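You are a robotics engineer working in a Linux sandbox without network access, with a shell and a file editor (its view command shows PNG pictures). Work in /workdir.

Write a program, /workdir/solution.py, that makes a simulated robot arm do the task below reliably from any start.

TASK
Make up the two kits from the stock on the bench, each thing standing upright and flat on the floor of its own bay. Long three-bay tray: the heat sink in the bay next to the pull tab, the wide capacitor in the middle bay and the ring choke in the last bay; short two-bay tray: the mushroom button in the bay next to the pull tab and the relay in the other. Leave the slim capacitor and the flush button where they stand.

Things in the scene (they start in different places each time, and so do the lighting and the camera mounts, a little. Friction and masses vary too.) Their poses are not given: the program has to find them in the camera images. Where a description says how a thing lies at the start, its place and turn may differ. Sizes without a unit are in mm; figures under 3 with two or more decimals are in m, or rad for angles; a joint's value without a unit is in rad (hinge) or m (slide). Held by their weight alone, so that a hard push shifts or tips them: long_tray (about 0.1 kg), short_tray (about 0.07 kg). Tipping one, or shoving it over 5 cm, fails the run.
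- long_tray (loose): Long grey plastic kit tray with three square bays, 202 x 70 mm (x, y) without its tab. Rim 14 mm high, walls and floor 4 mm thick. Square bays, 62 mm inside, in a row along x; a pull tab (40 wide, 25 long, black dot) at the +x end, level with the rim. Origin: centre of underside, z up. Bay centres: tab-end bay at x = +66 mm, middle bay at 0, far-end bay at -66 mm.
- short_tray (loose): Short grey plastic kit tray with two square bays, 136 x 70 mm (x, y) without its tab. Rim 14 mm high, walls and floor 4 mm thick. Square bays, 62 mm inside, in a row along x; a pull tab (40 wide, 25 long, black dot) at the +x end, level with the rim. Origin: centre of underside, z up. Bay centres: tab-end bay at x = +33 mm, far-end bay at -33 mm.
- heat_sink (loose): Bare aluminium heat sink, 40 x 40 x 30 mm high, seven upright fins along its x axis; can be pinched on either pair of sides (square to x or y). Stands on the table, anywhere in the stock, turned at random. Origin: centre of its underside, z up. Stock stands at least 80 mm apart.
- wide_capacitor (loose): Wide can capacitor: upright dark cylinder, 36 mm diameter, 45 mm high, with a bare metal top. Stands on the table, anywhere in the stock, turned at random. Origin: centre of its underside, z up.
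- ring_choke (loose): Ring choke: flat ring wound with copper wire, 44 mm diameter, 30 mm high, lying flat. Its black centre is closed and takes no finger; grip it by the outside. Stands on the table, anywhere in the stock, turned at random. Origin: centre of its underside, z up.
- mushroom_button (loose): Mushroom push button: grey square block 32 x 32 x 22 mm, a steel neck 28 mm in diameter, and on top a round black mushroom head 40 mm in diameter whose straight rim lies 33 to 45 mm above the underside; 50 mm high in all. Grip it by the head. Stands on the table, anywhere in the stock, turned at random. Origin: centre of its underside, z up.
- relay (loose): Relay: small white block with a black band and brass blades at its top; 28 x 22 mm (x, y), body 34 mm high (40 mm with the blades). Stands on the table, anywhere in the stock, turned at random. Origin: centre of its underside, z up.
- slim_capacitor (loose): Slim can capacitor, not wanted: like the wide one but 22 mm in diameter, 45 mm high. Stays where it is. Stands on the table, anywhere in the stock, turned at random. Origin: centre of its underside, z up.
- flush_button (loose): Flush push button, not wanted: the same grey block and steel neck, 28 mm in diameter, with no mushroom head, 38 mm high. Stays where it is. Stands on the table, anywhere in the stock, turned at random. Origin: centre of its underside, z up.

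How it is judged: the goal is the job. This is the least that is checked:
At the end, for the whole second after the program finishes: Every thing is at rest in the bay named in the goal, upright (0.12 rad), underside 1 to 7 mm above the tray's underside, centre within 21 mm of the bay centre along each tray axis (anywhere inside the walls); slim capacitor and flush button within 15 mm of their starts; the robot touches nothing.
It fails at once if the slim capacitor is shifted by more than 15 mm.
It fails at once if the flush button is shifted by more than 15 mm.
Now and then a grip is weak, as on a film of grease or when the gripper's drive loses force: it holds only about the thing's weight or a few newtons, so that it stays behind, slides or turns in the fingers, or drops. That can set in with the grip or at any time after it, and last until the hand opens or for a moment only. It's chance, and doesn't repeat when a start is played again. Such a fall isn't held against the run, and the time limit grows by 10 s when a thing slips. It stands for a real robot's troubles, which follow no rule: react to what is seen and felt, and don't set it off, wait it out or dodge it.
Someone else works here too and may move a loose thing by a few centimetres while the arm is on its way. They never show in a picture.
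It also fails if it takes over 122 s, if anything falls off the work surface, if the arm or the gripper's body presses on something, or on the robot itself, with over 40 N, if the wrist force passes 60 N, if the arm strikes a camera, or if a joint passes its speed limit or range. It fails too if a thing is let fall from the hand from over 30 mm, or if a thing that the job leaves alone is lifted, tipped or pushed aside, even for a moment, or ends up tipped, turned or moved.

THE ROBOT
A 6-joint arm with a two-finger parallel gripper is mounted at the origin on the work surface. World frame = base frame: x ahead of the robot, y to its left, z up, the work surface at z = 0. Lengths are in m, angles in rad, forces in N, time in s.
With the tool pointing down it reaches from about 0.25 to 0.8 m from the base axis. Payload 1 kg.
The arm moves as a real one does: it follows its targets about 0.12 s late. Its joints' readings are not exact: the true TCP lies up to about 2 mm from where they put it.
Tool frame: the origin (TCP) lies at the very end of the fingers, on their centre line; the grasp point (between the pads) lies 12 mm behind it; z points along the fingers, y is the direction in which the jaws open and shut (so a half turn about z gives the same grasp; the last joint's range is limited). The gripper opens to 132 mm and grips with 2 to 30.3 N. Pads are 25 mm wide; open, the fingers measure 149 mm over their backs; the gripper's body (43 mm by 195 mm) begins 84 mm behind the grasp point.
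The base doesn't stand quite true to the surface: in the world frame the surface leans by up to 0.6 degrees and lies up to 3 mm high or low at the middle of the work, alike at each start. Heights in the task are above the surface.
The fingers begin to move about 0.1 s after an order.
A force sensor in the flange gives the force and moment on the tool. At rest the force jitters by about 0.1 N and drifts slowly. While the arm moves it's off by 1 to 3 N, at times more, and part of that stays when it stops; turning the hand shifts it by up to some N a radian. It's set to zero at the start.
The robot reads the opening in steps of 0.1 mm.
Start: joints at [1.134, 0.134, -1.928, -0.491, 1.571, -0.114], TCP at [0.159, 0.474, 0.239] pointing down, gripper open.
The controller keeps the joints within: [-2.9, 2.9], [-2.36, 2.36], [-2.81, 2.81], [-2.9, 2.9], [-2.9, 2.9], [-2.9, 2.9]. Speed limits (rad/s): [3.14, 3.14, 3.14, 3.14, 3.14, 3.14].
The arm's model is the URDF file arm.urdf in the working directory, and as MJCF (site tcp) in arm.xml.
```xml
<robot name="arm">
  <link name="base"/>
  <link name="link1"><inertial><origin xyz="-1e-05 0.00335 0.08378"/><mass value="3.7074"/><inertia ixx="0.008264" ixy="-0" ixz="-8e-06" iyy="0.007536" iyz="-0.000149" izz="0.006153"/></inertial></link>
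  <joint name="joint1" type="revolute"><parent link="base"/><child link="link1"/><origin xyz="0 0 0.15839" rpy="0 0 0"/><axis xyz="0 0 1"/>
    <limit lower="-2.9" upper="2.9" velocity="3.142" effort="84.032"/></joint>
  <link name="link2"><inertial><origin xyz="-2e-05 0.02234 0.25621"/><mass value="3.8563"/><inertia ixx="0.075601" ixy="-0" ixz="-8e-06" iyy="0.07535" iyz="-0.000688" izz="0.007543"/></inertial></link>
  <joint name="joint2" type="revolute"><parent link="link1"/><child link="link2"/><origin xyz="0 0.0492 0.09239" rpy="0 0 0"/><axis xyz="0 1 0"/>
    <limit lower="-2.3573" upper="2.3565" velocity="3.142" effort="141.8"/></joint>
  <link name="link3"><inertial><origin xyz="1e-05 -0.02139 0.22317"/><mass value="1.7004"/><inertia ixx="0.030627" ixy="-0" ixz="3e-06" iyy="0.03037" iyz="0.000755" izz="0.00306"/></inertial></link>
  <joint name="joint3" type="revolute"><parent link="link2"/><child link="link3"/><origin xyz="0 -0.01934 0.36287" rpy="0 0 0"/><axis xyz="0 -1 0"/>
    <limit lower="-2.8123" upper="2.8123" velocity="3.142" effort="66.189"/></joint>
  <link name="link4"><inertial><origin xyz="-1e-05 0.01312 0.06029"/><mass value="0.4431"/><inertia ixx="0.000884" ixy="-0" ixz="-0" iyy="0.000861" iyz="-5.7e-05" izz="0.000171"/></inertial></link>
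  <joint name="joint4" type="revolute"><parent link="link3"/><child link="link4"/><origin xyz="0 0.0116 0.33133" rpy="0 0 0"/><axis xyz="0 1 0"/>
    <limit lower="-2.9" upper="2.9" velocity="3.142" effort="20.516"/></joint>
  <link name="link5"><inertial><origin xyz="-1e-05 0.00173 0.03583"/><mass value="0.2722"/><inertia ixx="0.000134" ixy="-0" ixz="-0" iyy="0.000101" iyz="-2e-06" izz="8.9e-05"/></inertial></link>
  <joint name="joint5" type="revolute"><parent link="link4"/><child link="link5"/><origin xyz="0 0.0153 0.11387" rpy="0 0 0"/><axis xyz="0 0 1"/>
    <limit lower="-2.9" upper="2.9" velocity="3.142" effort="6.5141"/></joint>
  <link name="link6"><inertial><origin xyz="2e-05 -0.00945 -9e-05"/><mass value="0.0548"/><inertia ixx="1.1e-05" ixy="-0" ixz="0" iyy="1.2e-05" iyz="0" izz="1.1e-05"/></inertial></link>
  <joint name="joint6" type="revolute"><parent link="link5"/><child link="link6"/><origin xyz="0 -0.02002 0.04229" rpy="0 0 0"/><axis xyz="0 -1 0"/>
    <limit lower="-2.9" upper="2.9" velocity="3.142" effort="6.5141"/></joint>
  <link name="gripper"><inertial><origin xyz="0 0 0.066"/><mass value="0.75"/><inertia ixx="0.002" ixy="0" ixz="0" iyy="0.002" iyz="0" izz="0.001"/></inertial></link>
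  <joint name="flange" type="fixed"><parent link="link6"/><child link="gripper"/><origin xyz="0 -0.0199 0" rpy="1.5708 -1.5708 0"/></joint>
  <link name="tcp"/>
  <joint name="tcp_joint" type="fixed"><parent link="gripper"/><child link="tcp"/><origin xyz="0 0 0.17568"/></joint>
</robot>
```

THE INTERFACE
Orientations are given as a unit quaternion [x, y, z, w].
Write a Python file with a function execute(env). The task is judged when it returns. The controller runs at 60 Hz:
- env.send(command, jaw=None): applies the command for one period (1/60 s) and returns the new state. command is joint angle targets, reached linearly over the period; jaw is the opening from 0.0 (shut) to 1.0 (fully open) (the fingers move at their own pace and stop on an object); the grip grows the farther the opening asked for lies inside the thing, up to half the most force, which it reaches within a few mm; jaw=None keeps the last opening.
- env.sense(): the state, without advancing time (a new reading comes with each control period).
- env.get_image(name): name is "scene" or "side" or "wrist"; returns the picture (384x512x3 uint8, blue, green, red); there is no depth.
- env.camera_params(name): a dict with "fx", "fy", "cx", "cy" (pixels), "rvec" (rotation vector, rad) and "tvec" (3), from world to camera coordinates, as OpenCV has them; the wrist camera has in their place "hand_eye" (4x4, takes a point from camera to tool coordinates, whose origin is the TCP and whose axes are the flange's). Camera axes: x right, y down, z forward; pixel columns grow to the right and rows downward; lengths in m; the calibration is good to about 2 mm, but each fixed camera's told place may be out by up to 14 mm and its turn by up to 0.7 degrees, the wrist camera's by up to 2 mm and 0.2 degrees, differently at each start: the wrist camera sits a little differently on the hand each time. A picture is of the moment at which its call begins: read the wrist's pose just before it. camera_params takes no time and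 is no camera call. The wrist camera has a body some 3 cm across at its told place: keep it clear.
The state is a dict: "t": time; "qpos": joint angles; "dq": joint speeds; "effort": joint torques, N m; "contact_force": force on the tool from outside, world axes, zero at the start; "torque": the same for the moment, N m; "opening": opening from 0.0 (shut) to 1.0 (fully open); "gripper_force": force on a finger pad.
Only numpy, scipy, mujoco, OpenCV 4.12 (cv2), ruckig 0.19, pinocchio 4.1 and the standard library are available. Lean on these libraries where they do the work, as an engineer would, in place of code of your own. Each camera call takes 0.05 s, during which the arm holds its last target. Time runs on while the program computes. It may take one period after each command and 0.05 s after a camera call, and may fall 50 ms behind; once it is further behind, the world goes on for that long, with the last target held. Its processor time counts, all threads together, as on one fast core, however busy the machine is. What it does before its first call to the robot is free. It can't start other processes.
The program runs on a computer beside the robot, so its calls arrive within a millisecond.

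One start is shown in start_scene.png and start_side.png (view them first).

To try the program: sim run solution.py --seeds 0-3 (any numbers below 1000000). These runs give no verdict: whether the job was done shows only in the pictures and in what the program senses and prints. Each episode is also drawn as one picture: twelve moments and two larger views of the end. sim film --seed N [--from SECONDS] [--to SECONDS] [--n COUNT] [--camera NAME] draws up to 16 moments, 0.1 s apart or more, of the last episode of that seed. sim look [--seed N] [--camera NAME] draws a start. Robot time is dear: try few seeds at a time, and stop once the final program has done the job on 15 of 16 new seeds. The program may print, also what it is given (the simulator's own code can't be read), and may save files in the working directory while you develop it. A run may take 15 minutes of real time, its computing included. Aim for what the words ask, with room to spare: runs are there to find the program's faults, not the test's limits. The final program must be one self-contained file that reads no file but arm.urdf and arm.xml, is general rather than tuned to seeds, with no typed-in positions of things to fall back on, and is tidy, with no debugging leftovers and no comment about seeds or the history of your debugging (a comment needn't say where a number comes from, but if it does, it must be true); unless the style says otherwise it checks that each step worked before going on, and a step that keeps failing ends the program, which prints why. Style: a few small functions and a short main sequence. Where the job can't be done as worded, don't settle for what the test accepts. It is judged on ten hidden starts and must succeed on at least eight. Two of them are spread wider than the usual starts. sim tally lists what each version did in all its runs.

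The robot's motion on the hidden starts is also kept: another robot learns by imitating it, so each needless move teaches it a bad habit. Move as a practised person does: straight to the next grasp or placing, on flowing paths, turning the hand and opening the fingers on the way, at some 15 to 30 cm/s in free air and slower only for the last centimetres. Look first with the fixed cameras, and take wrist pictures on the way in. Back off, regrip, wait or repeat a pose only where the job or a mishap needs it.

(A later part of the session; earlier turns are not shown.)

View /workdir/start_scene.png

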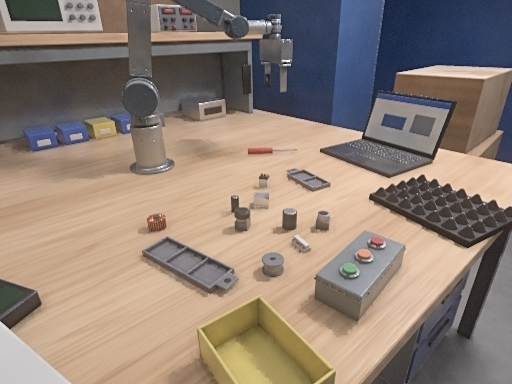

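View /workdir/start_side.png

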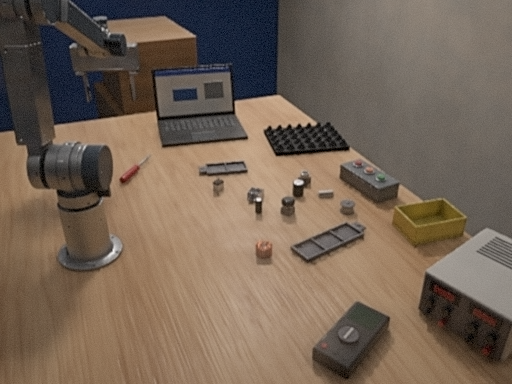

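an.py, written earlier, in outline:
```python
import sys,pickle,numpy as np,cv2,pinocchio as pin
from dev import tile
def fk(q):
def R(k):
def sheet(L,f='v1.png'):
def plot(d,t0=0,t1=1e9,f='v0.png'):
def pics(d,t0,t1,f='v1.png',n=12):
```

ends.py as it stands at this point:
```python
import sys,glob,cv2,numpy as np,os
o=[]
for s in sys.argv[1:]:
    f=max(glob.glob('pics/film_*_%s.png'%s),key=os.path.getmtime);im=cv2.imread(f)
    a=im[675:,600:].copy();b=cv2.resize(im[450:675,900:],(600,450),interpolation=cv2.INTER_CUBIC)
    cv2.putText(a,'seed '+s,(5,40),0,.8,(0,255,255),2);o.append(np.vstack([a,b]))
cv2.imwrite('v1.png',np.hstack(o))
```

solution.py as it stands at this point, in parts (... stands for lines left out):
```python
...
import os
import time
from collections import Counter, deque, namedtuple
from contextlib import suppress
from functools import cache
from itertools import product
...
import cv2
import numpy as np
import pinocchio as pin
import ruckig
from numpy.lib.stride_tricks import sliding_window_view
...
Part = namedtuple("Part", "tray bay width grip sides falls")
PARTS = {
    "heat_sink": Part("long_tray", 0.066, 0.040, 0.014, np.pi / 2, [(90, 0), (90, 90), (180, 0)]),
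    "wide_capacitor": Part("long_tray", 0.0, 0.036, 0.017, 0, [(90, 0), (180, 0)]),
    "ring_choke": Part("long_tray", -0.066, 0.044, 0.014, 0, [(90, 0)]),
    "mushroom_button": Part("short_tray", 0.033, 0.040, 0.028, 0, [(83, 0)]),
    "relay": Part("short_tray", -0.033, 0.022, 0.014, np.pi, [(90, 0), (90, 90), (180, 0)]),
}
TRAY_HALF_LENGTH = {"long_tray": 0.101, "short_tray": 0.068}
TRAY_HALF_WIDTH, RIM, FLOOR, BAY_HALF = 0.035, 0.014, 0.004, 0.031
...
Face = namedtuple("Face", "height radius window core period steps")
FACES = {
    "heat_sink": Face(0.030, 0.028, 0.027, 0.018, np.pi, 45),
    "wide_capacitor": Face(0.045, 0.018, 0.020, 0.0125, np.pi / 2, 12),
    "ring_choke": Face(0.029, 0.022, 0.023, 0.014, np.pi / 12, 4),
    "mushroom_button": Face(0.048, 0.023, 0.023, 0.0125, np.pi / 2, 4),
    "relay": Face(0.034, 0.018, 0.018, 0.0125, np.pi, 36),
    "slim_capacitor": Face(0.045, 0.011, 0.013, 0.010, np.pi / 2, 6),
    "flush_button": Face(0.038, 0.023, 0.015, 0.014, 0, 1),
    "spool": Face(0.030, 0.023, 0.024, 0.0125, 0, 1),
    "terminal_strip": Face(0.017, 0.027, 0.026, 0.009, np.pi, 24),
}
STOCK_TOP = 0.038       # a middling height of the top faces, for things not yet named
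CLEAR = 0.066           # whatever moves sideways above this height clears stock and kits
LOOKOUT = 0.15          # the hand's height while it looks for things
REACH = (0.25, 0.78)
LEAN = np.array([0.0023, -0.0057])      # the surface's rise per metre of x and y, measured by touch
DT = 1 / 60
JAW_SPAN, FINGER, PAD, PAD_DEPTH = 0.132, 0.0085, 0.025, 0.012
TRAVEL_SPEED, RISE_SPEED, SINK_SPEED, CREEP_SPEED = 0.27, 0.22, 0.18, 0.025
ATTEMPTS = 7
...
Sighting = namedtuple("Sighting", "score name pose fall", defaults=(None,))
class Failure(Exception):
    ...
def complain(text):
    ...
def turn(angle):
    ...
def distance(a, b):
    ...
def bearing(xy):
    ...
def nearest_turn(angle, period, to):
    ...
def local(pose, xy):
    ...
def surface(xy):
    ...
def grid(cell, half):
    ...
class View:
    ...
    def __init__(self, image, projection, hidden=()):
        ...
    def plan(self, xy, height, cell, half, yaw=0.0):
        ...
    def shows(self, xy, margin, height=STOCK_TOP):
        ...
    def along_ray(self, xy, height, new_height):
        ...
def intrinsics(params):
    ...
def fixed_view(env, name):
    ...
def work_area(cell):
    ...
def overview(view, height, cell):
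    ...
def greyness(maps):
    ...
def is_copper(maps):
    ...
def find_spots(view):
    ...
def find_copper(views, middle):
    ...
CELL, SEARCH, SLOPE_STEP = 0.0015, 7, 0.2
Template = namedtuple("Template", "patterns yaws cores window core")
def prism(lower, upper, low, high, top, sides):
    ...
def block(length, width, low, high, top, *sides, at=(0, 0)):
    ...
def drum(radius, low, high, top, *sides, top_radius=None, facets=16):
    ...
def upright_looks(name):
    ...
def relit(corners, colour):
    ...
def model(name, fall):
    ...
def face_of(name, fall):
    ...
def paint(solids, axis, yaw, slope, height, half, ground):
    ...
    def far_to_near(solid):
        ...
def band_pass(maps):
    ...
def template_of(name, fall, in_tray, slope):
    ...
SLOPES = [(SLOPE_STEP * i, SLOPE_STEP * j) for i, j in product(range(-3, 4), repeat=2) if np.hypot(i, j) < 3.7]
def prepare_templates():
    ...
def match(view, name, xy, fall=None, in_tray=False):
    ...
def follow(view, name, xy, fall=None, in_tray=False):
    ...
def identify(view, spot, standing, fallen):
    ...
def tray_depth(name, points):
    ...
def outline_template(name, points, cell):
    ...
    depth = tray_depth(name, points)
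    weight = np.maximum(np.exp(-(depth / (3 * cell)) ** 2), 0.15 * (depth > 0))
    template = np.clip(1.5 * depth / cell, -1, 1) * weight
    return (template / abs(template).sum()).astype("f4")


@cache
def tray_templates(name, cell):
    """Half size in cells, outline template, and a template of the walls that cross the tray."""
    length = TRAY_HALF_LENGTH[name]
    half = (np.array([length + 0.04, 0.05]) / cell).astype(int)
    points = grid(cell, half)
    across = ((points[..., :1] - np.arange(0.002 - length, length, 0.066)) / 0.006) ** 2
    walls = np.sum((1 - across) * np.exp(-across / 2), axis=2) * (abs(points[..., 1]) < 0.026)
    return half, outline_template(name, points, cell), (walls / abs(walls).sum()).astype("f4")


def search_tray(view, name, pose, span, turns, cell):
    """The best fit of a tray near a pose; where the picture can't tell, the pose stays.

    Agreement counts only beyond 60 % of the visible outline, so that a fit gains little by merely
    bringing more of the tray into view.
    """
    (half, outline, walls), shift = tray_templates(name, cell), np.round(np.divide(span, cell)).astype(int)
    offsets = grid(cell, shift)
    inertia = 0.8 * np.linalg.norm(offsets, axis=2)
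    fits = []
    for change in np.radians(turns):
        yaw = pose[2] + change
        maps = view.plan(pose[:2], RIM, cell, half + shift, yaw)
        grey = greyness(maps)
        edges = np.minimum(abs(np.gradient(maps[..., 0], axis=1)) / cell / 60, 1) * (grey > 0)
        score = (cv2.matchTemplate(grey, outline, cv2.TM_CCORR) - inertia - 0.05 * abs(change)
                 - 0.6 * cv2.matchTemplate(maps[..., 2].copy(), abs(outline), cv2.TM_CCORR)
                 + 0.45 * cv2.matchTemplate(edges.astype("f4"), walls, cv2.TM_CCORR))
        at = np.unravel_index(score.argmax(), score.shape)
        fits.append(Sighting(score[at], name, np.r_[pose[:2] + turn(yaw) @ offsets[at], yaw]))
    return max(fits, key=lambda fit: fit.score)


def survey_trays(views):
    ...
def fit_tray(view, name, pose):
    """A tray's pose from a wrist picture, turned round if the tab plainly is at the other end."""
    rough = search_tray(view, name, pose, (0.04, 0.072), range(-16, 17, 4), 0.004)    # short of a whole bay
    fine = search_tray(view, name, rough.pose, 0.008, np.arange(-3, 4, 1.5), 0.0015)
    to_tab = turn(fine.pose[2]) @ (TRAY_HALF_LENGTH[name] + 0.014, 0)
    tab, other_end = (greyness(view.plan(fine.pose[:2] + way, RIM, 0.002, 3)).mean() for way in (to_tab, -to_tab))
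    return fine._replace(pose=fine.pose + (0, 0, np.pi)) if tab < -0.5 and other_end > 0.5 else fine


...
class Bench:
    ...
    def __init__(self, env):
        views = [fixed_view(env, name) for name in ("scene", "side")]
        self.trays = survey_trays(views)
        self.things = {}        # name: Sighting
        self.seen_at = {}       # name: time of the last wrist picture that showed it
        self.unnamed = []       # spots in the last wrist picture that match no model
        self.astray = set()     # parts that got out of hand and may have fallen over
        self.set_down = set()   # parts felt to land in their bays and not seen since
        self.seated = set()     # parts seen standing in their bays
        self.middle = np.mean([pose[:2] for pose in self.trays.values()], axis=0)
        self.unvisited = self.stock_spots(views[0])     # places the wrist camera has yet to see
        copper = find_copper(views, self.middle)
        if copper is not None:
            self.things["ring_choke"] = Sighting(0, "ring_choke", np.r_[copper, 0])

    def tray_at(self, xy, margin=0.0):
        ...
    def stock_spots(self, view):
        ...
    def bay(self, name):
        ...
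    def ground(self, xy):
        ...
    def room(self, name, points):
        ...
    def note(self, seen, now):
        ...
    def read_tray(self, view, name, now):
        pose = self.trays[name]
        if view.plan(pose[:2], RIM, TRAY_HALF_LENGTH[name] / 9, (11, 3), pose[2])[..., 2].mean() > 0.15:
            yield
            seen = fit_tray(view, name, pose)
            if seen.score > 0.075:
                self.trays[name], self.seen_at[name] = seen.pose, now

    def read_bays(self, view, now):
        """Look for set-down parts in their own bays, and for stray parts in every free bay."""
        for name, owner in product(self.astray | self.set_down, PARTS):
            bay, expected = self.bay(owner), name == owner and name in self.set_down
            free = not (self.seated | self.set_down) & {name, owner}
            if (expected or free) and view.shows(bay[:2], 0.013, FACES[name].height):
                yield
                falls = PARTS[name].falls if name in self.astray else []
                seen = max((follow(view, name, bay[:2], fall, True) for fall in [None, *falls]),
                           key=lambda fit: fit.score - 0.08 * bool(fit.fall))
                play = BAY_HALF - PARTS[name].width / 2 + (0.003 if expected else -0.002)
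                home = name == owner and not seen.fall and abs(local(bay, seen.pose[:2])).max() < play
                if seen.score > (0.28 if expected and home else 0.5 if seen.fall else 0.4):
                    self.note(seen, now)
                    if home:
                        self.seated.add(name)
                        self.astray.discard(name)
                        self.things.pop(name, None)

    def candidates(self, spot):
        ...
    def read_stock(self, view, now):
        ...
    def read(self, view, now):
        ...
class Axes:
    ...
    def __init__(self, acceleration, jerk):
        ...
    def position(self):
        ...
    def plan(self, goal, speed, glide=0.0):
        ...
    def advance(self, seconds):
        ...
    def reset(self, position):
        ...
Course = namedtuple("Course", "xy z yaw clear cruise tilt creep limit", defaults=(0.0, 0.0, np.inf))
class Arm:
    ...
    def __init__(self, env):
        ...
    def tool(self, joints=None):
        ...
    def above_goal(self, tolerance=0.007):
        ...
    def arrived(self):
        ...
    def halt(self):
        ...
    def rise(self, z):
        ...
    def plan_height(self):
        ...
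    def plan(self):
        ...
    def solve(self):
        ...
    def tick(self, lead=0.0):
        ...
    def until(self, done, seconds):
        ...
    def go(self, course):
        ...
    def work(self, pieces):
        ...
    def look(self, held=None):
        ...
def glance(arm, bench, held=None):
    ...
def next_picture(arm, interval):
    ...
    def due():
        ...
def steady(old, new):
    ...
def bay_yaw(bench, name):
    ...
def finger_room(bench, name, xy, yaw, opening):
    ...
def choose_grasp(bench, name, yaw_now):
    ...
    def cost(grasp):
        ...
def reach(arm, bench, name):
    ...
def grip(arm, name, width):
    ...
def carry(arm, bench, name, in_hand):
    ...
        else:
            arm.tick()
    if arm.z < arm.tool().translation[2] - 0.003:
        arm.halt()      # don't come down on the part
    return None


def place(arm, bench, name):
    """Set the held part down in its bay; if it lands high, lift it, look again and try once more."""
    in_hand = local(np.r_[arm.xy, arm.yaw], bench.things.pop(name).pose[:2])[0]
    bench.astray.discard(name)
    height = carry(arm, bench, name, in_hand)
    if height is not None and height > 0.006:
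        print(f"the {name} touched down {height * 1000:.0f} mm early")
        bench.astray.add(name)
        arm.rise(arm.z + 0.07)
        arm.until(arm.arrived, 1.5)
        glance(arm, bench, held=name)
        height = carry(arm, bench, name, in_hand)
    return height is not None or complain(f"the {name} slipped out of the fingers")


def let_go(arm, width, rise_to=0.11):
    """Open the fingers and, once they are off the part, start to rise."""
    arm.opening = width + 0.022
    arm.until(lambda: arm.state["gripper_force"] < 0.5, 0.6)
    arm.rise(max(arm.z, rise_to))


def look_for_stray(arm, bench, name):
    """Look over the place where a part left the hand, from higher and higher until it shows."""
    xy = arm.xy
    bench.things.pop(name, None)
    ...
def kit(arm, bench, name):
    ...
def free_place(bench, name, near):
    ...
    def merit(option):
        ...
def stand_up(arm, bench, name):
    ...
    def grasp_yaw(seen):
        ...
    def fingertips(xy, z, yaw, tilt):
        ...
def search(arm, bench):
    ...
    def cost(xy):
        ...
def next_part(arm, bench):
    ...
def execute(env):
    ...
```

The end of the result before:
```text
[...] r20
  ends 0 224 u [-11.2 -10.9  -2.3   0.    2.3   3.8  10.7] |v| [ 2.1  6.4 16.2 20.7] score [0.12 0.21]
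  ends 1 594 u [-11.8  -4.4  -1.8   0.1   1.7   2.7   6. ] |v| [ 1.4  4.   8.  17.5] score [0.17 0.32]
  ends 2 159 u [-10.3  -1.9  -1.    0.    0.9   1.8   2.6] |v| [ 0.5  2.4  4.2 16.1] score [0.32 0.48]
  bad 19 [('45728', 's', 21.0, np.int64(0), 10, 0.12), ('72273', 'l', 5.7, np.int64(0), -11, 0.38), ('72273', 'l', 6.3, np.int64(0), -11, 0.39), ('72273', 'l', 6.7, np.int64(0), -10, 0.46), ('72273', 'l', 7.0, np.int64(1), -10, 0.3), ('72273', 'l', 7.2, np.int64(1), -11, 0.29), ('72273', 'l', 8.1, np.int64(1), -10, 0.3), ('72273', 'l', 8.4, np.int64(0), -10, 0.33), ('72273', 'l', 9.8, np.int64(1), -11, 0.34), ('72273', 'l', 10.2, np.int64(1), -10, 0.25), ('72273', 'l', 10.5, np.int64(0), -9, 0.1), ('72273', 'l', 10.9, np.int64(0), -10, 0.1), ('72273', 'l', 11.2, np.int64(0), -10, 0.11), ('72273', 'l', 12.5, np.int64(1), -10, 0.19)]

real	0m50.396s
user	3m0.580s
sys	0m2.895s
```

```bash
cd /workdir && cat > tb3.py <<'E'
import pickle,numpy as np,collections
O=pickle.load(open('tb2.pkl','rb'))
for k in O[0][2][0][3]:
    E=[];bad=[]
    for key,n,rows in O:
        good=[r[3][k] for r in rows if r[0]>=1 and r[3][k][2]>.15]
        if len(good)<3 or key=='72273':continue
        m=np.median(good,axis=0)
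        for r in rows:
            if r[3][k][2]>.075:
                e=r[3][k]-m;E.append((r[0],r[1],e[0],e[1],r[3][k][2]))
                if abs(e[:2]).max()>5.5:bad.append('%s%s t%.1f e%d h%d (%d,%d) %.2f'%(key,n[0],r[2],r[0],r[1],e[0],e[1],r[3][k][2]))
    E=np.array(E);print(k)
    for ends in(0,1,2):
        q=E[E[:,0]==ends];print('  ends',ends,len(q),'u',np.percentile(q[:,2],[0,2,10,50,90,98,100]).round(1),'|v|',np.percentile(abs(q[:,3]),[50,90,98,100]).round(1))
    print('  bad',len(bad),'; '.join(bad))
    print('  61262',[(round(r[2],1),int(r[3][k][0])) for key,n,rows in O if key=='61262' and n[0]=='l' for r in rows][:10])
E
python3 tb3.py
```

```text
now
  ends 0 388 u [-8.6 -3.5 -1.6  0.5  3.2  5.6 13.1] |v| [1.3 4.4 6.6 8.7]
  ends 1 939 u [-5.6 -2.7 -1.3  0.   1.6  3.   7.4] |v| [1.  3.1 5.3 9.5]
  ends 2 146 u [-2.3 -2.1 -1.3 -0.1  0.9  1.8  2.6] |v| [0.9 3.  4.  6. ]
  bad 53 58270l t24.7 e1 h0 (7,0) 0.16; 3524l t7.4 e0 h1 (6,1) 0.20; 3524l t8.5 e0 h1 (6,2) 0.20; 3524l t9.6 e0 h1 (5,1) 0.21; 3524l t10.6 e0 h1 (6,1) 0.19; 1877l t6.9 e0 h1 (0,-6) 0.12; 1877l t15.6 e0 h0 (-2,-8) 0.09; 60819l t8.5 e0 h0 (5,4) 0.12; 60819l t15.1 e1 h1 (2,6) 0.08; 60819s t24.8 e1 h0 (-1,-5) 0.16; 97784l t1.5 e1 h0 (0,-6) 0.17; 97784l t2.0 e1 h0 (0,-9) 0.11; 97784l t4.9 e1 h1 (0,-7) 0.29; 41474s t38.2 e0 h0 (2,5) 0.10; 35836l t5.2 e0 h1 (5,-1) 0.18; 35836l t7.3 e0 h0 (3,7) 0.08; 35836l t12.0 e2 h0 (0,6) 0.12; 35836s t22.2 e0 h0 (2,-6) 0.09; 821s t7.7 e0 h0 (0,-6) 0.11; 821s t30.6 e0 h1 (0,-5) 0.15; 46195l t74.5 e0 h0 (6,0) 0.13; 21559s t41.2 e1 h0 (1,5) 0.18; 21559s t50.1 e1 h0 (1,5) 0.18; 38968s t33.5 e1 h0 (-5,0) 0.12; 45728l t6.9 e0 h0 (1,5) 0.24; 45728l t10.9 e0 h0 (1,5) 0.12; 45728s t16.5 e0 h0 (0,-5) 0.11; 29381l t2.9 e1 h0 (3,-5) 0.08; 29381s t22.4 e1 h0 (0,5) 0.11; 29381s t22.7 e1 h0 (0,6) 0.11; 29381s t23.1 e0 h0 (-7,7) 0.09; 29381s t24.8 e1 h0 (1,6) 0.10; 29381s t36.2 e1 h0 (1,5) 0.13; 29381s t42.6 e0 h1 (4,6) 0.08; 31518l t19.2 e1 h1 (2,-6) 0.11; 31518l t23.0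 e0 h0 (13,-3) 0.16; 31518l t23.3 e1 h0 (3,-5) 0.08; 31518s t3.2 e1 h0 (0,-5) 0.19; 60850s t22.2 e0 h1 (2,6) 0.11; 89438s t22.6 e0 h0 (10,0) 0.08; 63348l t5.3 e0 h1 (9,1) 0.17; 63348l t14.4 e0 h1 (5,0) 0.13; 9859l t8.4 e0 h0 (3,7) 0.10; 9859s t21.0 e1 h0 (3,-6) 0.17; 39799l t1.5 e1 h0 (0,6) 0.17; 39799s t9.0 e0 h1 (3,7) 0.12; 39799s t25.1 e0 h1 (3,5) 0.12; 59367l t13.5 e1 h0 (-1,-6) 0.11; 47227l t5.1 e0 h1 (0,7) 0.08; 92778s t14.4 e0 h1 (0,-5) 0.17; 97491s t21.6 e0 h1 (2,6) 0.10; 61262l t6.3 e0 h1 (-8,-1) 0.23; 61262l t7.8 e0 h1 (-5,0) 0.23
  61262 [(5.7, 0), (6.0, -1), (6.3, -8), (7.4, -4), (7.8, -5), (8.9, -2), (9.4, 0), (9.9, 3), (10.2, 3), (12.2, -1)]
r5
  ends 0 435 u [-3.7 -2.3 -1.4  0.2  2.1  3.3  5.5] |v| [ 1.4  4.6  7.  11.6]
  ends 1 959 u [-5.3 -2.5 -1.3  0.   1.4  2.6  5. ] |v| [1.  3.1 5.2 7.9]
  ends 2 146 u [-2.5 -2.1 -1.4 -0.   1.   2.   2.2] |v| [1.  2.7 3.9 5.3]
  bad 41 58270l t10.4 e0 h0 (0,11) 0.08; 1877l t6.9 e0 h1 (-2,-6) 0.16; 1877l t15.6 e0 h0 (-2,-8) 0.13; 60819l t15.1 e1 h1 (2,6) 0.14; 97784l t1.5 e1 h0 (0,-6) 0.21; 97784l t2.0 e1 h0 (-1,-7) 0.15; 97784l t4.9 e1 h1 (-1,-7) 0.39; 41474l t25.1 e0 h1 (0,-7) 0.11; 41474l t53.8 e1 h1 (0,-5) 0.15; 41474s t38.2 e0 h0 (2,5) 0.18; 35836l t7.3 e0 h0 (2,6) 0.13; 821s t30.6 e0 h1 (0,-5) 0.23; 46195s t45.3 e1 h0 (-1,-7) 0.09; 21559s t41.2 e1 h0 (1,5) 0.27; 21559s t50.1 e1 h0 (0,5) 0.27; 38968s t42.4 e0 h0 (0,-7) 0.15; 45728l t10.9 e0 h0 (0,5) 0.16; 45728l t26.7 e0 h0 (1,6) 0.18; 45728s t21.0 e0 h0 (1,-10) 0.08; 29381s t24.8 e1 h0 (2,5) 0.13; 29381s t42.6 e0 h1 (3,6) 0.09; 31518l t19.2 e1 h1 (1,-6) 0.15; 31518l t23.0 e0 h0 (5,-3) 0.20; 31518l t32.2 e0 h0 (0,5) 0.11; 31518s t3.2 e1 h0 (0,-7) 0.22; 60850s t22.2 e0 h1 (2,6) 0.18; 60850s t26.8 e0 h0 (2,6) 0.12; 31820s t4.7 e0 h1 (-3,-8) 0.08; 66175l t7.7 e1 h0 (0,5) 0.08; 63348s t15.9 e0 h1 (1,5) 0.08; 9859l t8.4 e0 h0 (3,6) 0.11; 9859s t21.0 e1 h0 (2,-6) 0.19; 39799l t1.5 e1 h0 (0,6) 0.22; 39799s t9.0 e0 h1 (1,6) 0.21; 39799s t25.1 e0 h1 (2,7) 0.22; 59367l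 t13.5 e1 h0 (-1,-6) 0.25; 59367l t20.8 e1 h0 (0,-6) 0.20; 47227l t5.1 e0 h1 (2,7) 0.14; 92778s t14.4 e0 h1 (0,-5) 0.26; 92778s t21.3 e0 h0 (-2,-6) 0.12; 97491s t21.6 e0 h1 (2,7) 0.13
  61262 [(5.7, 0), (6.0, 0), (6.3, -1), (7.4, 0), (7.8, 0), (8.9, 0), (9.4, 1), (9.9, 3), (10.2, 1), (12.2, -1)]
r10
  ends 0 448 u [-4.  -2.3 -1.4  0.2  2.1  3.6 10.7] |v| [ 1.4  4.6  7.5 31.3]
  ends 1 973 u [-5.3 -2.5 -1.3  0.   1.5  2.5  5.1] |v| [1.  3.1 5.1 9.6]
  ends 2 146 u [-2.5 -2.1 -1.3 -0.   1.   1.8  2.5] |v| [0.9 2.6 3.9 6. ]
  bad 51 58270l t10.4 e0 h0 (0,11) 0.10; 65707s t3.3 e0 h0 (2,6) 0.13; 65707s t4.0 e0 h0 (1,31) 0.08; 52181s t14.0 e0 h0 (1,6) 0.09; 1877l t6.9 e0 h1 (-2,-6) 0.18; 1877l t15.6 e0 h0 (-2,-8) 0.15; 1877l t29.1 e1 h1 (-2,-9) 0.09; 60819l t15.1 e1 h1 (2,6) 0.14; 2910l t7.4 e0 h0 (3,7) 0.09; 97784l t1.5 e1 h0 (0,-6) 0.23; 97784l t2.0 e1 h0 (-1,-7) 0.17; 97784l t4.9 e1 h1 (-1,-7) 0.44; 41474l t25.1 e0 h1 (0,-7) 0.12; 41474l t53.8 e1 h1 (0,-5) 0.16; 41474s t38.2 e0 h0 (2,7) 0.19; 35836l t7.3 e0 h0 (2,7) 0.14; 35836l t12.0 e2 h0 (0,6) 0.31; 821s t30.6 e0 h1 (0,-5) 0.27; 46195s t45.3 e1 h0 (-1,-7) 0.11; 21559l t53.2 e0 h0 (0,-6) 0.26; 21559s t24.9 e0 h0 (2,8) 0.08; 21559s t41.2 e1 h0 (1,5) 0.31; 21559s t50.1 e1 h0 (0,5) 0.33; 38968s t42.4 e0 h0 (0,-7) 0.17; 45728l t10.9 e0 h0 (0,5) 0.20; 45728l t26.7 e0 h0 (1,6) 0.20; 45728s t21.0 e0 h0 (10,-10) 0.10; 29381s t24.8 e1 h0 (2,5) 0.16; 29381s t36.5 e0 h0 (1,8) 0.09; 29381s t42.6 e0 h1 (3,6) 0.11; 31518l t19.2 e1 h1 (1,-6) 0.17; 31518l t23.0 e0 h0 (5,-3) 0.22; 31518l t32.2 e0 h0 (0,5) 0.16; 31518s t3.2 e1 h0 (0,-7) 0.26; 60850s t22.2 e0 h1 (2,6) 0.19; 60850s t26.8 e0 h0 (2,7) 0.12; 31820s t4.7 e0 h1 (-3,-8) 0.09; 66175l t7.7 e1 h0 (0,5) 0.10; 63348s t15.9 e0 h1 (2,5) 0.10; 9859l t8.4 e0 h0 (3,7) 0.15; 9859s t21.0 e1 h0 (2,-6) 0.25; 39799l t1.5 e1 h0 (0,6) 0.27; 39799s t9.0 e0 h1 (1,6) 0.22; 39799s t25.1 e0 h1 (2,7) 0.23; 59367l t13.5 e1 h0 (-1,-6) 0.27; 59367l t20.8 e1 h0 (0,-6) 0.22; 47227l t5.1 e0 h1 (0,8) 0.15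; 92778s t14.4 e0 h1 (0,-5) 0.29; 92778s t21.3 e0 h0 (0,-6) 0.14; 48448s t2.5 e0 h0 (0,-5) 0.20; 97491s t21.6 e0 h1 (2,7) 0.15
  61262 [(5.7, 0), (6.0, 0), (6.3, -1), (7.4, 0), (7.8, 0), (8.9, 0), (9.4, 1), (9.9, 3), (10.2, 0), (12.2, -1)]
r20
  ends 0 450 u [-3.9 -2.3 -1.5  0.2  2.2  3.6 10.7] |v| [ 1.3  4.8  7.4 29.8]
  ends 1 975 u [-5.3 -2.4 -1.4  0.   1.5  2.5  3.8] |v| [1.  3.1 5.3 9.6]
  ends 2 146 u [-2.5 -2.1 -1.3 -0.   1.   1.8  2.5] |v| [0.9 2.6 3.9 6. ]
  bad 53 58270l t10.4 e0 h0 (0,11) 0.11; 65707s t3.3 e0 h0 (2,6) 0.14; 65707s t4.0 e0 h0 (1,29) 0.08; 52181s t14.0 e0 h0 (1,6) 0.09; 1877l t6.9 e0 h1 (-2,-6) 0.19; 1877l t15.6 e0 h0 (-2,-8) 0.16; 1877l t29.1 e1 h1 (-2,-9) 0.09; 60819l t15.1 e1 h1 (2,6) 0.14; 2910l t7.4 e0 h0 (3,7) 0.09; 97784l t1.5 e1 h0 (0,-6) 0.24; 97784l t2.0 e1 h0 (-1,-7) 0.17; 97784l t4.9 e1 h1 (-1,-7) 0.47; 41474l t25.1 e0 h1 (0,-7) 0.13; 41474l t53.8 e1 h1 (0,-5) 0.17; 41474s t38.2 e0 h0 (2,7) 0.19; 35836l t7.3 e0 h0 (2,7) 0.14; 35836l t12.0 e2 h0 (0,6) 0.33; 821s t30.6 e0 h1 (0,-5) 0.27; 46195s t45.3 e1 h0 (-1,-7) 0.11; 21559l t53.2 e0 h0 (0,-6) 0.28; 21559s t24.9 e0 h0 (2,8) 0.08; 21559s t41.2 e1 h0 (1,6) 0.31; 21559s t50.1 e1 h0 (0,6) 0.34; 38968s t42.4 e0 h0 (0,-7) 0.18; 45728l t10.9 e0 h0 (0,5) 0.22; 45728l t26.7 e0 h0 (1,6) 0.21; 45728s t21.0 e0 h0 (10,-10) 0.12; 29381s t23.1 e0 h0 (0,6) 0.08; 29381s t24.8 e1 h0 (2,5) 0.17; 29381s t36.5 e0 h0 (1,7) 0.10; 29381s t42.6 e0 h1 (3,6) 0.12; 31518l t19.2 e1 h1 (1,-6) 0.18; 31518l t23.0 e0 h0 (5,-3) 0.23; 31518l t32.2 e0 h0 (0,5) 0.18; 31518s t3.2 e1 h0 (0,-7) 0.28; 60850s t22.2 e0 h1 (2,6) 0.19; 60850s t26.8 e0 h0 (2,7) 0.12; 31820s t4.7 e0 h1 (-2,-7) 0.10; 4096l t22.5 e1 h0 (0,-5) 0.21; 66175l t7.7 e1 h0 (0,5) 0.10; 63348s t15.9 e0 h1 (2,5) 0.10; 9859l t8.4 e0 h0 (5,7) 0.18; 9859s t21.0 e1 h0 (2,-6) 0.30; 39799l t1.5 e1 h0 (0,6) 0.28; 39799s t9.0 e0 h1 (1,6) 0.23; 39799s t25.1 e0 h1 (2,7) 0.23; 59367l t13.5 e1 h0 (-1,-6) 0.28; 59367l t20.8 e1 h0 (0,-6) 0.23; 47227l t5.1 e0 h1 (0,8)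 0.15; 92778s t14.4 e0 h1 (0,-5) 0.30; 92778s t21.3 e0 h0 (0,-6) 0.15; 48448s t2.5 e0 h0 (0,-5) 0.21; 97491s t21.6 e0 h1 (2,7) 0.16
  61262 [(5.7, 0), (6.0, 0), (6.3, -1), (7.4, 0), (7.8, 0), (8.9, 0), (9.4, 1), (9.9, 3), (10.2, 0), (12.2, -1)]
```

```bash
cd /workdir && cat > variants.py <<'E'
W0='    return half, outline_template(name, points, cell), (walls / abs(walls).sum()).astype("f4")'
def both(gain,w,norm=True,blur=2):
    r=ridge(gain,blur=blur)
    if norm:r[0]=(E0,E0+f'\n        if cell<.002:\n            m=(grey>0).astype("f4");edges=np.clip((maps[...,0]-cv2.GaussianBlur(maps[...,0]*m,(0,0),{blur})/(cv2.GaussianBlur(m,(0,0),{blur})+1e-6))*{gain},-1,1)*m')
    return r+[(W0,f'    if cell<.002:\n        along=((abs(points[...,1])-.033)/(1.5*cell))**2\n        n=abs(walls).sum();walls=walls+{w}*(1-along)*np.exp(-along/2)*(abs(points[...,0])<length)\n        return half,outline_template(name,points,cell),(walls/n).astype("f4")\n'+W0)]
V={'now':[],'r5':ridge(5),'b5_.5':both(5,.5),'b5_1':both(5,1),'b5_1raw':both(5,1,False),'b5_.5raw':both(5,.5,False)}
E
python3 tb2.py >/dev/null; python3 tb3.py | cut -c1-900
```

```text
now
  ends 0 388 u [-8.6 -3.5 -1.6  0.5  3.2  5.6 13.1] |v| [1.3 4.4 6.6 8.7]
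  ends 1 939 u [-5.6 -2.7 -1.3  0.   1.6  3.   7.4] |v| [1.  3.1 5.3 9.5]
  ends 2 146 u [-2.3 -2.1 -1.3 -0.1  0.9  1.8  2.6] |v| [0.9 3.  4.  6. ]
  bad 53 58270l t24.7 e1 h0 (7,0) 0.16; 3524l t7.4 e0 h1 (6,1) 0.20; 3524l t8.5 e0 h1 (6,2) 0.20; 3524l t9.6 e0 h1 (5,1) 0.21; 3524l t10.6 e0 h1 (6,1) 0.19; 1877l t6.9 e0 h1 (0,-6) 0.12; 1877l t15.6 e0 h0 (-2,-8) 0.09; 60819l t8.5 e0 h0 (5,4) 0.12; 60819l t15.1 e1 h1 (2,6) 0.08; 60819s t24.8 e1 h0 (-1,-5) 0.16; 97784l t1.5 e1 h0 (0,-6) 0.17; 97784l t2.0 e1 h0 (0,-9) 0.11; 97784l t4.9 e1 h1 (0,-7) 0.29; 41474s t38.2 e0 h0 (2,5) 0.10; 35836l t5.2 e0 h1 (5,-1) 0.18; 35836l t7.3 e0 h0 (3,7) 0.08; 35836l t12.0 e2 h0 (0,6) 0.12; 35836s t22.2 e0 h0 (2,-6) 0.09; 821s t7.7 e0 h0 (0,-6) 0.11; 821s t30.6 e0 h1 (0,-5) 0.15; 46195l t74.5 e0 h0 (6,0) 0.13; 21559s t41.2 e1 h0 (1,5) 0.18; 21559s t50.1 e1 h0 (1,5) 0.18; 38968s t33.5 e1 h0 (-5,0) 0.12; 45728l t6.9 e0 h0 (1,5) 0.24; 45728l t10.9 e0 h0 (1,5) 0.12; 45728s t16.5 e0 h0 (0,-5) 0.11; 29381l t2.9 e1 h0 (3,-5) 0.08; 29381s t22.4 e1 h0 (0,5) 0.11; 
  61262 [(5.7, 0), (6.0, -1), (6.3, -8), (7.4, -4), (7.8, -5), (8.9, -2), (9.4, 0), (9.9, 3), (10.2, 3), (12.2, -1)]
r5
  ends 0 435 u [-3.7 -2.3 -1.4  0.2  2.1  3.3  5.5] |v| [ 1.4  4.6  7.  11.6]
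  ends 1 959 u [-5.3 -2.5 -1.3  0.   1.4  2.6  5. ] |v| [1.  3.1 5.2 7.9]
  ends 2 146 u [-2.5 -2.1 -1.4 -0.   1.   2.   2.2] |v| [1.  2.7 3.9 5.3]
  bad 41 58270l t10.4 e0 h0 (0,11) 0.08; 1877l t6.9 e0 h1 (-2,-6) 0.16; 1877l t15.6 e0 h0 (-2,-8) 0.13; 60819l t15.1 e1 h1 (2,6) 0.14; 97784l t1.5 e1 h0 (0,-6) 0.21; 97784l t2.0 e1 h0 (-1,-7) 0.15; 97784l t4.9 e1 h1 (-1,-7) 0.39; 41474l t25.1 e0 h1 (0,-7) 0.11; 41474l t53.8 e1 h1 (0,-5) 0.15; 41474s t38.2 e0 h0 (2,5) 0.18; 35836l t7.3 e0 h0 (2,6) 0.13; 821s t30.6 e0 h1 (0,-5) 0.23; 46195s t45.3 e1 h0 (-1,-7) 0.09; 21559s t41.2 e1 h0 (1,5) 0.27; 21559s t50.1 e1 h0 (0,5) 0.27; 38968s t42.4 e0 h0 (0,-7) 0.15; 45728l t10.9 e0 h0 (0,5) 0.16; 45728l t26.7 e0 h0 (1,6) 0.18; 45728s t21.0 e0 h0 (1,-10) 0.08; 29381s t24.8 e1 h0 (2,5) 0.13; 29381s t42.6 e0 h1 (3,6) 0.09; 31518l t19.2 e1 h1 (1,-6) 0.15; 31518l t23.0 e0 h0 (5,-3) 0.20; 31518l t32.2 e0 h0 (0,5) 0.11; 31518s t3.2 e1 h0 (0,-7) 0.22; 60850s t22.2 e0 h1 (2,6) 0.18; 60850s t26.8 e0 h0 (2,6) 0.12; 31820s t4.7 e0 h1 (-3,-8) 0.08; 66175l t7.7
  61262 [(5.7, 0), (6.0, 0), (6.3, -1), (7.4, 0), (7.8, 0), (8.9, 0), (9.4, 1), (9.9, 3), (10.2, 1), (12.2, -1)]
b5_.5
  ends 0 452 u [-5.5 -2.3 -1.5  0.3  2.1  3.3  5.6] |v| [ 1.1  2.9  5.3 11.6]
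  ends 1 966 u [-5.4 -2.4 -1.3  0.   1.4  2.6  5.2] |v| [0.9 2.7 4.9 7.9]
  ends 2 146 u [-2.5 -2.  -1.3 -0.   0.9  1.8  2.2] |v| [0.8 2.6 4.1 6. ]
  bad 21 58270l t10.4 e0 h0 (0,11) 0.08; 1877l t6.9 e0 h1 (-2,-7) 0.16; 1877l t15.6 e0 h0 (-2,-8) 0.12; 60819l t15.1 e1 h1 (2,6) 0.13; 97784l t1.5 e1 h0 (0,-6) 0.29; 97784l t2.0 e1 h0 (-1,-7) 0.18; 97784l t4.9 e1 h1 (-1,-7) 0.54; 35836l t7.3 e0 h0 (2,7) 0.12; 35836l t12.0 e2 h0 (0,6) 0.27; 821s t7.7 e0 h0 (-1,-6) 0.11; 21559s t41.2 e1 h0 (1,6) 0.27; 45728s t21.0 e0 h0 (1,-10) 0.08; 29381s t23.1 e0 h0 (-5,0) 0.12; 31518l t19.2 e1 h1 (1,-6) 0.19; 31518l t23.0 e0 h0 (5,-2) 0.29; 31518s t3.2 e1 h0 (0,-6) 0.24; 66175l t7.7 e1 h0 (0,5) 0.12; 9859l t8.4 e0 h0 (3,7) 0.11; 9859s t21.0 e1 h0 (1,-6) 0.28; 47227l t5.1 e0 h1 (0,7) 0.13; 97491s t21.6 e0 h1 (2,7) 0.11
  61262 [(5.7, 0), (6.0, 0), (6.3, -1), (7.4, 0), (7.8, 0), (8.9, 0), (9.4, 1), (9.9, 3), (10.2, 1), (12.2, -1)]
b5_1
  ends 0 456 u [-5.2 -2.3 -1.4  0.2  2.1  3.5  5.6] |v| [1.  2.5 4.3 8.4]
  ends 1 972 u [-5.4 -2.4 -1.3  0.   1.4  2.6  5.2] |v| [0.9 2.7 4.6 7.9]
  ends 2 146 u [-2.5 -2.  -1.3 -0.   0.9  1.8  2.2] |v| [0.7 2.6 3.8 7. ]
  bad 16 97784l t1.5 e1 h0 (0,-6) 0.37; 97784l t2.0 e1 h0 (-1,-7) 0.24; 97784l t4.9 e1 h1 (-1,-7) 0.70; 35836l t7.0 e1 h0 (0,5) 0.40; 35836l t7.3 e0 h0 (2,8) 0.11; 35836l t12.0 e2 h0 (0,6) 0.30; 21559s t41.2 e1 h0 (1,5) 0.29; 45728s t21.0 e0 h0 (1,-8) 0.09; 29381l t2.5 e1 h0 (2,-5) 0.09; 29381l t2.9 e1 h0 (1,-6) 0.11; 31518l t19.2 e1 h1 (1,-6) 0.24; 31518l t23.0 e0 h0 (5,-2) 0.39; 66175l t7.7 e1 h0 (0,5) 0.14; 9859l t8.4 e0 h0 (3,6) 0.11; 9859s t21.0 e1 h0 (2,-6) 0.37; 97491s t21.6 e0 h1 (2,5) 0.11
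  61262 [(5.7, 0), (6.0, 0), (6.3, -1), (7.4, 0), (7.8, 0), (8.9, 0), (9.4, 1), (9.9, 3), (10.2, 1), (12.2, -1)]
b5_1raw
  ends 0 457 u [-5.2 -2.3 -1.4  0.2  2.1  3.6  5.6] |v| [1.  2.7 5.1 8.4]
  ends 1 974 u [-5.4 -2.4 -1.3  0.   1.4  2.5  5.1] |v| [0.9 2.7 4.6 7.9]
  ends 2 146 u [-2.5 -2.1 -1.4  0.   1.   1.8  2.2] |v| [0.8 2.6 4.1 7. ]
  bad 19 60819l t15.1 e1 h1 (2,6) 0.17; 97784l t1.5 e1 h0 (0,-6) 0.39; 97784l t2.0 e1 h0 (-1,-7) 0.28; 97784l t4.9 e1 h1 (-1,-7) 0.68; 35836l t7.0 e1 h0 (0,5) 0.36; 35836l t7.3 e0 h0 (2,8) 0.12; 35836l t12.0 e2 h0 (0,6) 0.25; 21559l t14.9 e0 h0 (-1,-5) 0.29; 45728s t21.0 e0 h0 (1,-8) 0.09; 29381l t2.5 e1 h0 (2,-5) 0.08; 29381l t2.9 e1 h0 (1,-6) 0.13; 29381l t11.6 e1 h0 (-1,-6) 0.39; 31518l t19.2 e1 h1 (1,-6) 0.22; 31518l t23.0 e0 h0 (5,-2) 0.37; 31518s t3.2 e1 h0 (0,-6) 0.33; 31820s t4.7 e0 h1 (-2,-6) 0.11; 9859l t8.4 e0 h0 (3,5) 0.11; 9859s t21.0 e1 h0 (2,-6) 0.34; 97491s t21.6 e0 h1 (2,5) 0.12
  61262 [(5.7, 0), (6.0, 0), (6.3, -1), (7.4, 0), (7.8, 0), (8.9, 0), (9.4, 1), (9.9, 3), (10.2, 1), (12.2, -1)]
b5_.5raw
  ends 0 454 u [-5.2 -2.3 -1.5  0.2  2.2  3.7  5.6] |v| [ 1.1  2.9  5.5 11.6]
  ends 1 971 u [-5.4 -2.5 -1.3  0.   1.4  2.5  5. ] |v| [0.9 2.7 4.8 7.9]
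  ends 2 146 u [-2.5 -2.1 -1.3  0.   1.   1.8  2.2] |v| [0.8 2.7 4.1 5.5]
  bad 18 58270l t10.4 e0 h0 (0,11) 0.08; 1877l t6.9 e0 h1 (-2,-7) 0.13; 1877l t15.6 e0 h0 (-2,-8) 0.12; 60819l t15.1 e1 h1 (2,6) 0.15; 97784l t1.5 e1 h0 (0,-6) 0.30; 97784l t2.0 e1 h0 (-1,-7) 0.21; 97784l t4.9 e1 h1 (-1,-7) 0.54; 35836l t7.3 e0 h0 (2,6) 0.12; 21559l t23.3 e2 h0 (0,-5) 0.47; 45728l t10.9 e0 h0 (0,5) 0.26; 31518l t19.2 e1 h1 (1,-6) 0.19; 31518l t23.0 e0 h0 (5,-2) 0.28; 31518s t3.2 e1 h0 (0,-6) 0.27; 31820s t4.7 e0 h1 (-2,-6) 0.09; 9859l t8.4 e0 h0 (3,7) 0.11; 9859s t21.0 e1 h0 (2,-6) 0.26; 47227l t5.1 e0 h1 (2,7) 0.12; 97491s t21.6 e0 h1 (2,7) 0.12
  61262 [(5.7, 0), (6.0, 0), (6.3, -1), (7.4, 0), (7.8, 0), (8.9, 0), (9.4, 1), (9.9, 3), (10.2, 1), (12.2, -1)]
```

```bash
cd /workdir && cp solution.py old2.py && python3 - <<'E'
s=open('solution.py').read()
def rep(a,b):
    global s
    assert s.count(a)==1,a
    s=s.replace(a,b)
i=s.index('@cache\ndef tray_templates');j=s.index('def search_tray')
s=s[:i]+'''def ridge(offset, width):
    square = (offset / width) ** 2
    return (1 - square) * np.exp(-square / 2)


@cache
def tray_templates(name, cell):
    """Half size in cells, outline template, and a template of the walls (in a rough fit, the cross walls only)."""
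    length, fine = TRAY_HALF_LENGTH[name], cell <= CELL
    half = (np.array([length + 0.04, 0.05]) / cell).astype(int)
    points, width = grid(cell, half), 0.00225 if fine else 0.006
    u, v = points[..., 0], abs(points[..., 1])
    across = sum(ridge(u - wall, width) for wall in np.arange(0.002 - length, length, 0.066)) * (v < 0.026)
    along = ridge(v - 0.033, width) * (abs(u) < length) * fine
    return half, outline_template(name, points, cell), ((across + along) / abs(across).sum()).astype("f4")


def wall_marks(shade, cell):
    """Any edge marks a wall roughly. Its shaded side lies off centre, so a fine fit takes only its bright top."""
    if cell <= CELL:
        return np.clip(5 * (shade - cv2.GaussianBlur(shade, (0, 0), 2)), -1, 1)
    return np.minimum(abs(np.gradient(shade, axis=1)) / cell / 60, 1)


'''+s[j:]
rep("        edges = np.minimum(abs(np.gradient(maps[..., 0], axis=1)) / cell / 60, 1) * (grey > 0)\n","        marks = wall_marks(maps[..., 0], cell) * (grey > 0)\n")
rep('cv2.matchTemplate(edges.astype("f4")','cv2.matchTemplate(marks.astype("f4")')
rep("rough.pose, 0.008, np.arange(-3, 4, 1.5), 0.0015)","rough.pose, 0.012, np.arange(-3, 4, 1.5), CELL)")
rep("if seen.score > 0.075:","if seen.score > 0.13:")
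rep("        self.seated = set()  ","        self.perched = set()    # parts let go above the floor, which have to be placed again\n        self.seated = set()  ")
rep("""                home = name == owner and not seen.fall and abs(local(bay, seen.pose[:2])).max() < play
""","""                home = (name == owner and name not in self.perched and not seen.fall
                        and abs(local(bay, seen.pose[:2])).max() < play)
""")
i=s.index('def place(');j=s.index('def let_go')
s=s[:i]+'''def place(arm, bench, name):
    """Set the held part down on the floor of its bay; if it lands high, lift it, look again and try once more."""
    in_hand = local(np.r_[arm.xy, arm.yaw], bench.things.pop(name).pose[:2])[0]
    bench.astray.discard(name)
    bench.perched.discard(name)
    for again in (False, True):
        if again:
            arm.rise(arm.z + 0.07)
            arm.until(arm.arrived, 1.5)
            glance(arm, bench, held=name)
        height = carry(arm, bench, name, in_hand)
        if height is None:
            return complain(f"the {name} slipped out of the fingers")
        if height < 0.006:
            return True
        print(f"the {name} touched down {height * 1000:.0f} mm early")
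    bench.perched.add(name)
    return False


'''+s[j:]
open('solution.py','w').write(s)
print(max(map(len,s.splitlines())))
E
echo "V={'now':[]}" > variants.py; sed -i 's/\[2\]>.075/[2]>.13/' tb3.py; python3 tb2.py >/dev/null; python3 tb3.py
python3 - <<'E'
import pickle,numpy as np,time
O=pickle.load(open('tb2.pkl','rb'))
print('held pictures accepted',np.mean([r[3]['now'][2]>.13 for _,_,rows in O for r in rows if r[1]]))
from an import *
G={};exec(open('solution.py').read(),G);H={};exec(open('old2.py').read(),H)
d=R(61262);p=min(d['pics'],key=lambda p:abs(p[1]['t']-6.32))
for g in(G,H):
    v=g['View'](p[2],p[3],p[4]);g['fit_tray'](v,'long_tray',np.array([.417,-.274,.17]));t=time.process_time();r=g['fit_tray'](v,'long_tray',np.array([.417,-.274,.17]));print(r,time.process_time()-t)
E
cat > hook.py <<'E'
_carry=carry;_n=Counter();_victims={'ring_choke':(0.012,0),'heat_sink':(0,0.014)}
def carry(arm,bench,name,in_hand):
    _n[name]+=1
    if name in _victims and _n[name]<=2:
        B=bench.bay
        bench.bay=lambda n:B(n)-np.r_[turn(B(n)[2])@_victims[name],0]*(n==name)
        try:return _carry(arm,bench,name,in_hand)
        finally:del bench.bay
    return _carry(arm,bench,name,in_hand)
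E
sim run dbg.py --seeds 2001-2002 | grep -v drawn | tee out.txt; mv hook.py hook_rim.py; python3 ends.py 2001 2002
```

View /workdir/v1.png

```text
119
now
  ends 0 435 u [-5.2 -2.3 -1.4  0.2  2.   3.2  5.6] |v| [1.  2.6 4.3 5.5]
  ends 1 951 u [-5.4 -2.4 -1.3  0.   1.4  2.5  5.1] |v| [0.9 2.7 4.3 7.9]
  ends 2 146 u [-2.5 -2.1 -1.4  0.   1.   1.8  2.2] |v| [0.8 2.6 4.1 7. ]
  bad 12 60819l t15.1 e1 h1 (2,6) 0.17; 97784l t1.5 e1 h0 (0,-6) 0.39; 97784l t2.0 e1 h0 (-1,-7) 0.28; 97784l t4.9 e1 h1 (-1,-7) 0.68; 35836l t7.0 e1 h0 (0,5) 0.36; 35836l t12.0 e2 h0 (0,6) 0.25; 21559l t14.9 e0 h0 (-1,-5) 0.29; 29381l t11.6 e1 h0 (-1,-6) 0.39; 31518l t19.2 e1 h1 (1,-6) 0.22; 31518l t23.0 e0 h0 (5,-2) 0.37; 31518s t3.2 e1 h0 (0,-6) 0.33; 9859s t21.0 e1 h0 (2,-6) 0.34
  61262 [(5.7, 0), (6.0, 0), (6.3, -1), (7.4, 0), (7.8, 0), (8.9, 0), (9.4, 1), (9.9, 3), (10.2, 1), (12.2, -1)]
held pictures accepted 0.966499162479062
Sighting(score=np.float64(0.4637825014591217), name='long_tray', pose=array([ 0.41650721, -0.27408459,  0.17      ]), fall=None) 0.025353199999999965
Sighting(score=np.float64(0.22243670374155045), name='long_tray', pose=array([ 0.40911532, -0.27535346,  0.17      ]), fall=None) 0.02326770899999997
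seed 2001: ran (43.65 s, 2.05 s of it while the program computed)
  peaks (forces smoothed over 0.04 s; joint_speed as a share of its limit): {'wrist_N': 21.62, 'joint_speed': 0.35}
  printed:
    6.86 the ring_choke touched down 10 mm early
    8.24 the ring_choke touched down 9 mm early
    19.23 the mushroom_button does not stand where it seemed to
    34.71 the heat_sink touched down 9 mm early
    36.11 the heat_sink touched down 9 mm early
    38.56 the jaws closed to 44 mm on the heat_sink
    41.83 both kits are made up
    log 61262 ring:9.8 ring:8.6 ring:0.1 rela:0.6 wide:1.6 mush:1.3 heat:9.3 heat:9.1 heat:0.2
seed 2002: ran (35.99 s, 1.76 s of it while the program computed)
  peaks (forces smoothed over 0.04 s; joint_speed as a share of its limit): {'wrist_N': 17.17, 'joint_speed': 0.37}
  printed:
    6.12 the ring_choke touched down 10 mm early
    7.47 the ring_choke touched down 8 mm early
    20.89 the heat_sink touched down 11 mm early
    22.23 the heat_sink touched down 10 mm early
    34.23 both kits are made up
    log 10066 ring:10.5 ring:8.4 ring:0.6 rela:-1.0 heat:10.7 heat:10.2 heat:0.2 mush:0.4 wide:2.1
2 run
```

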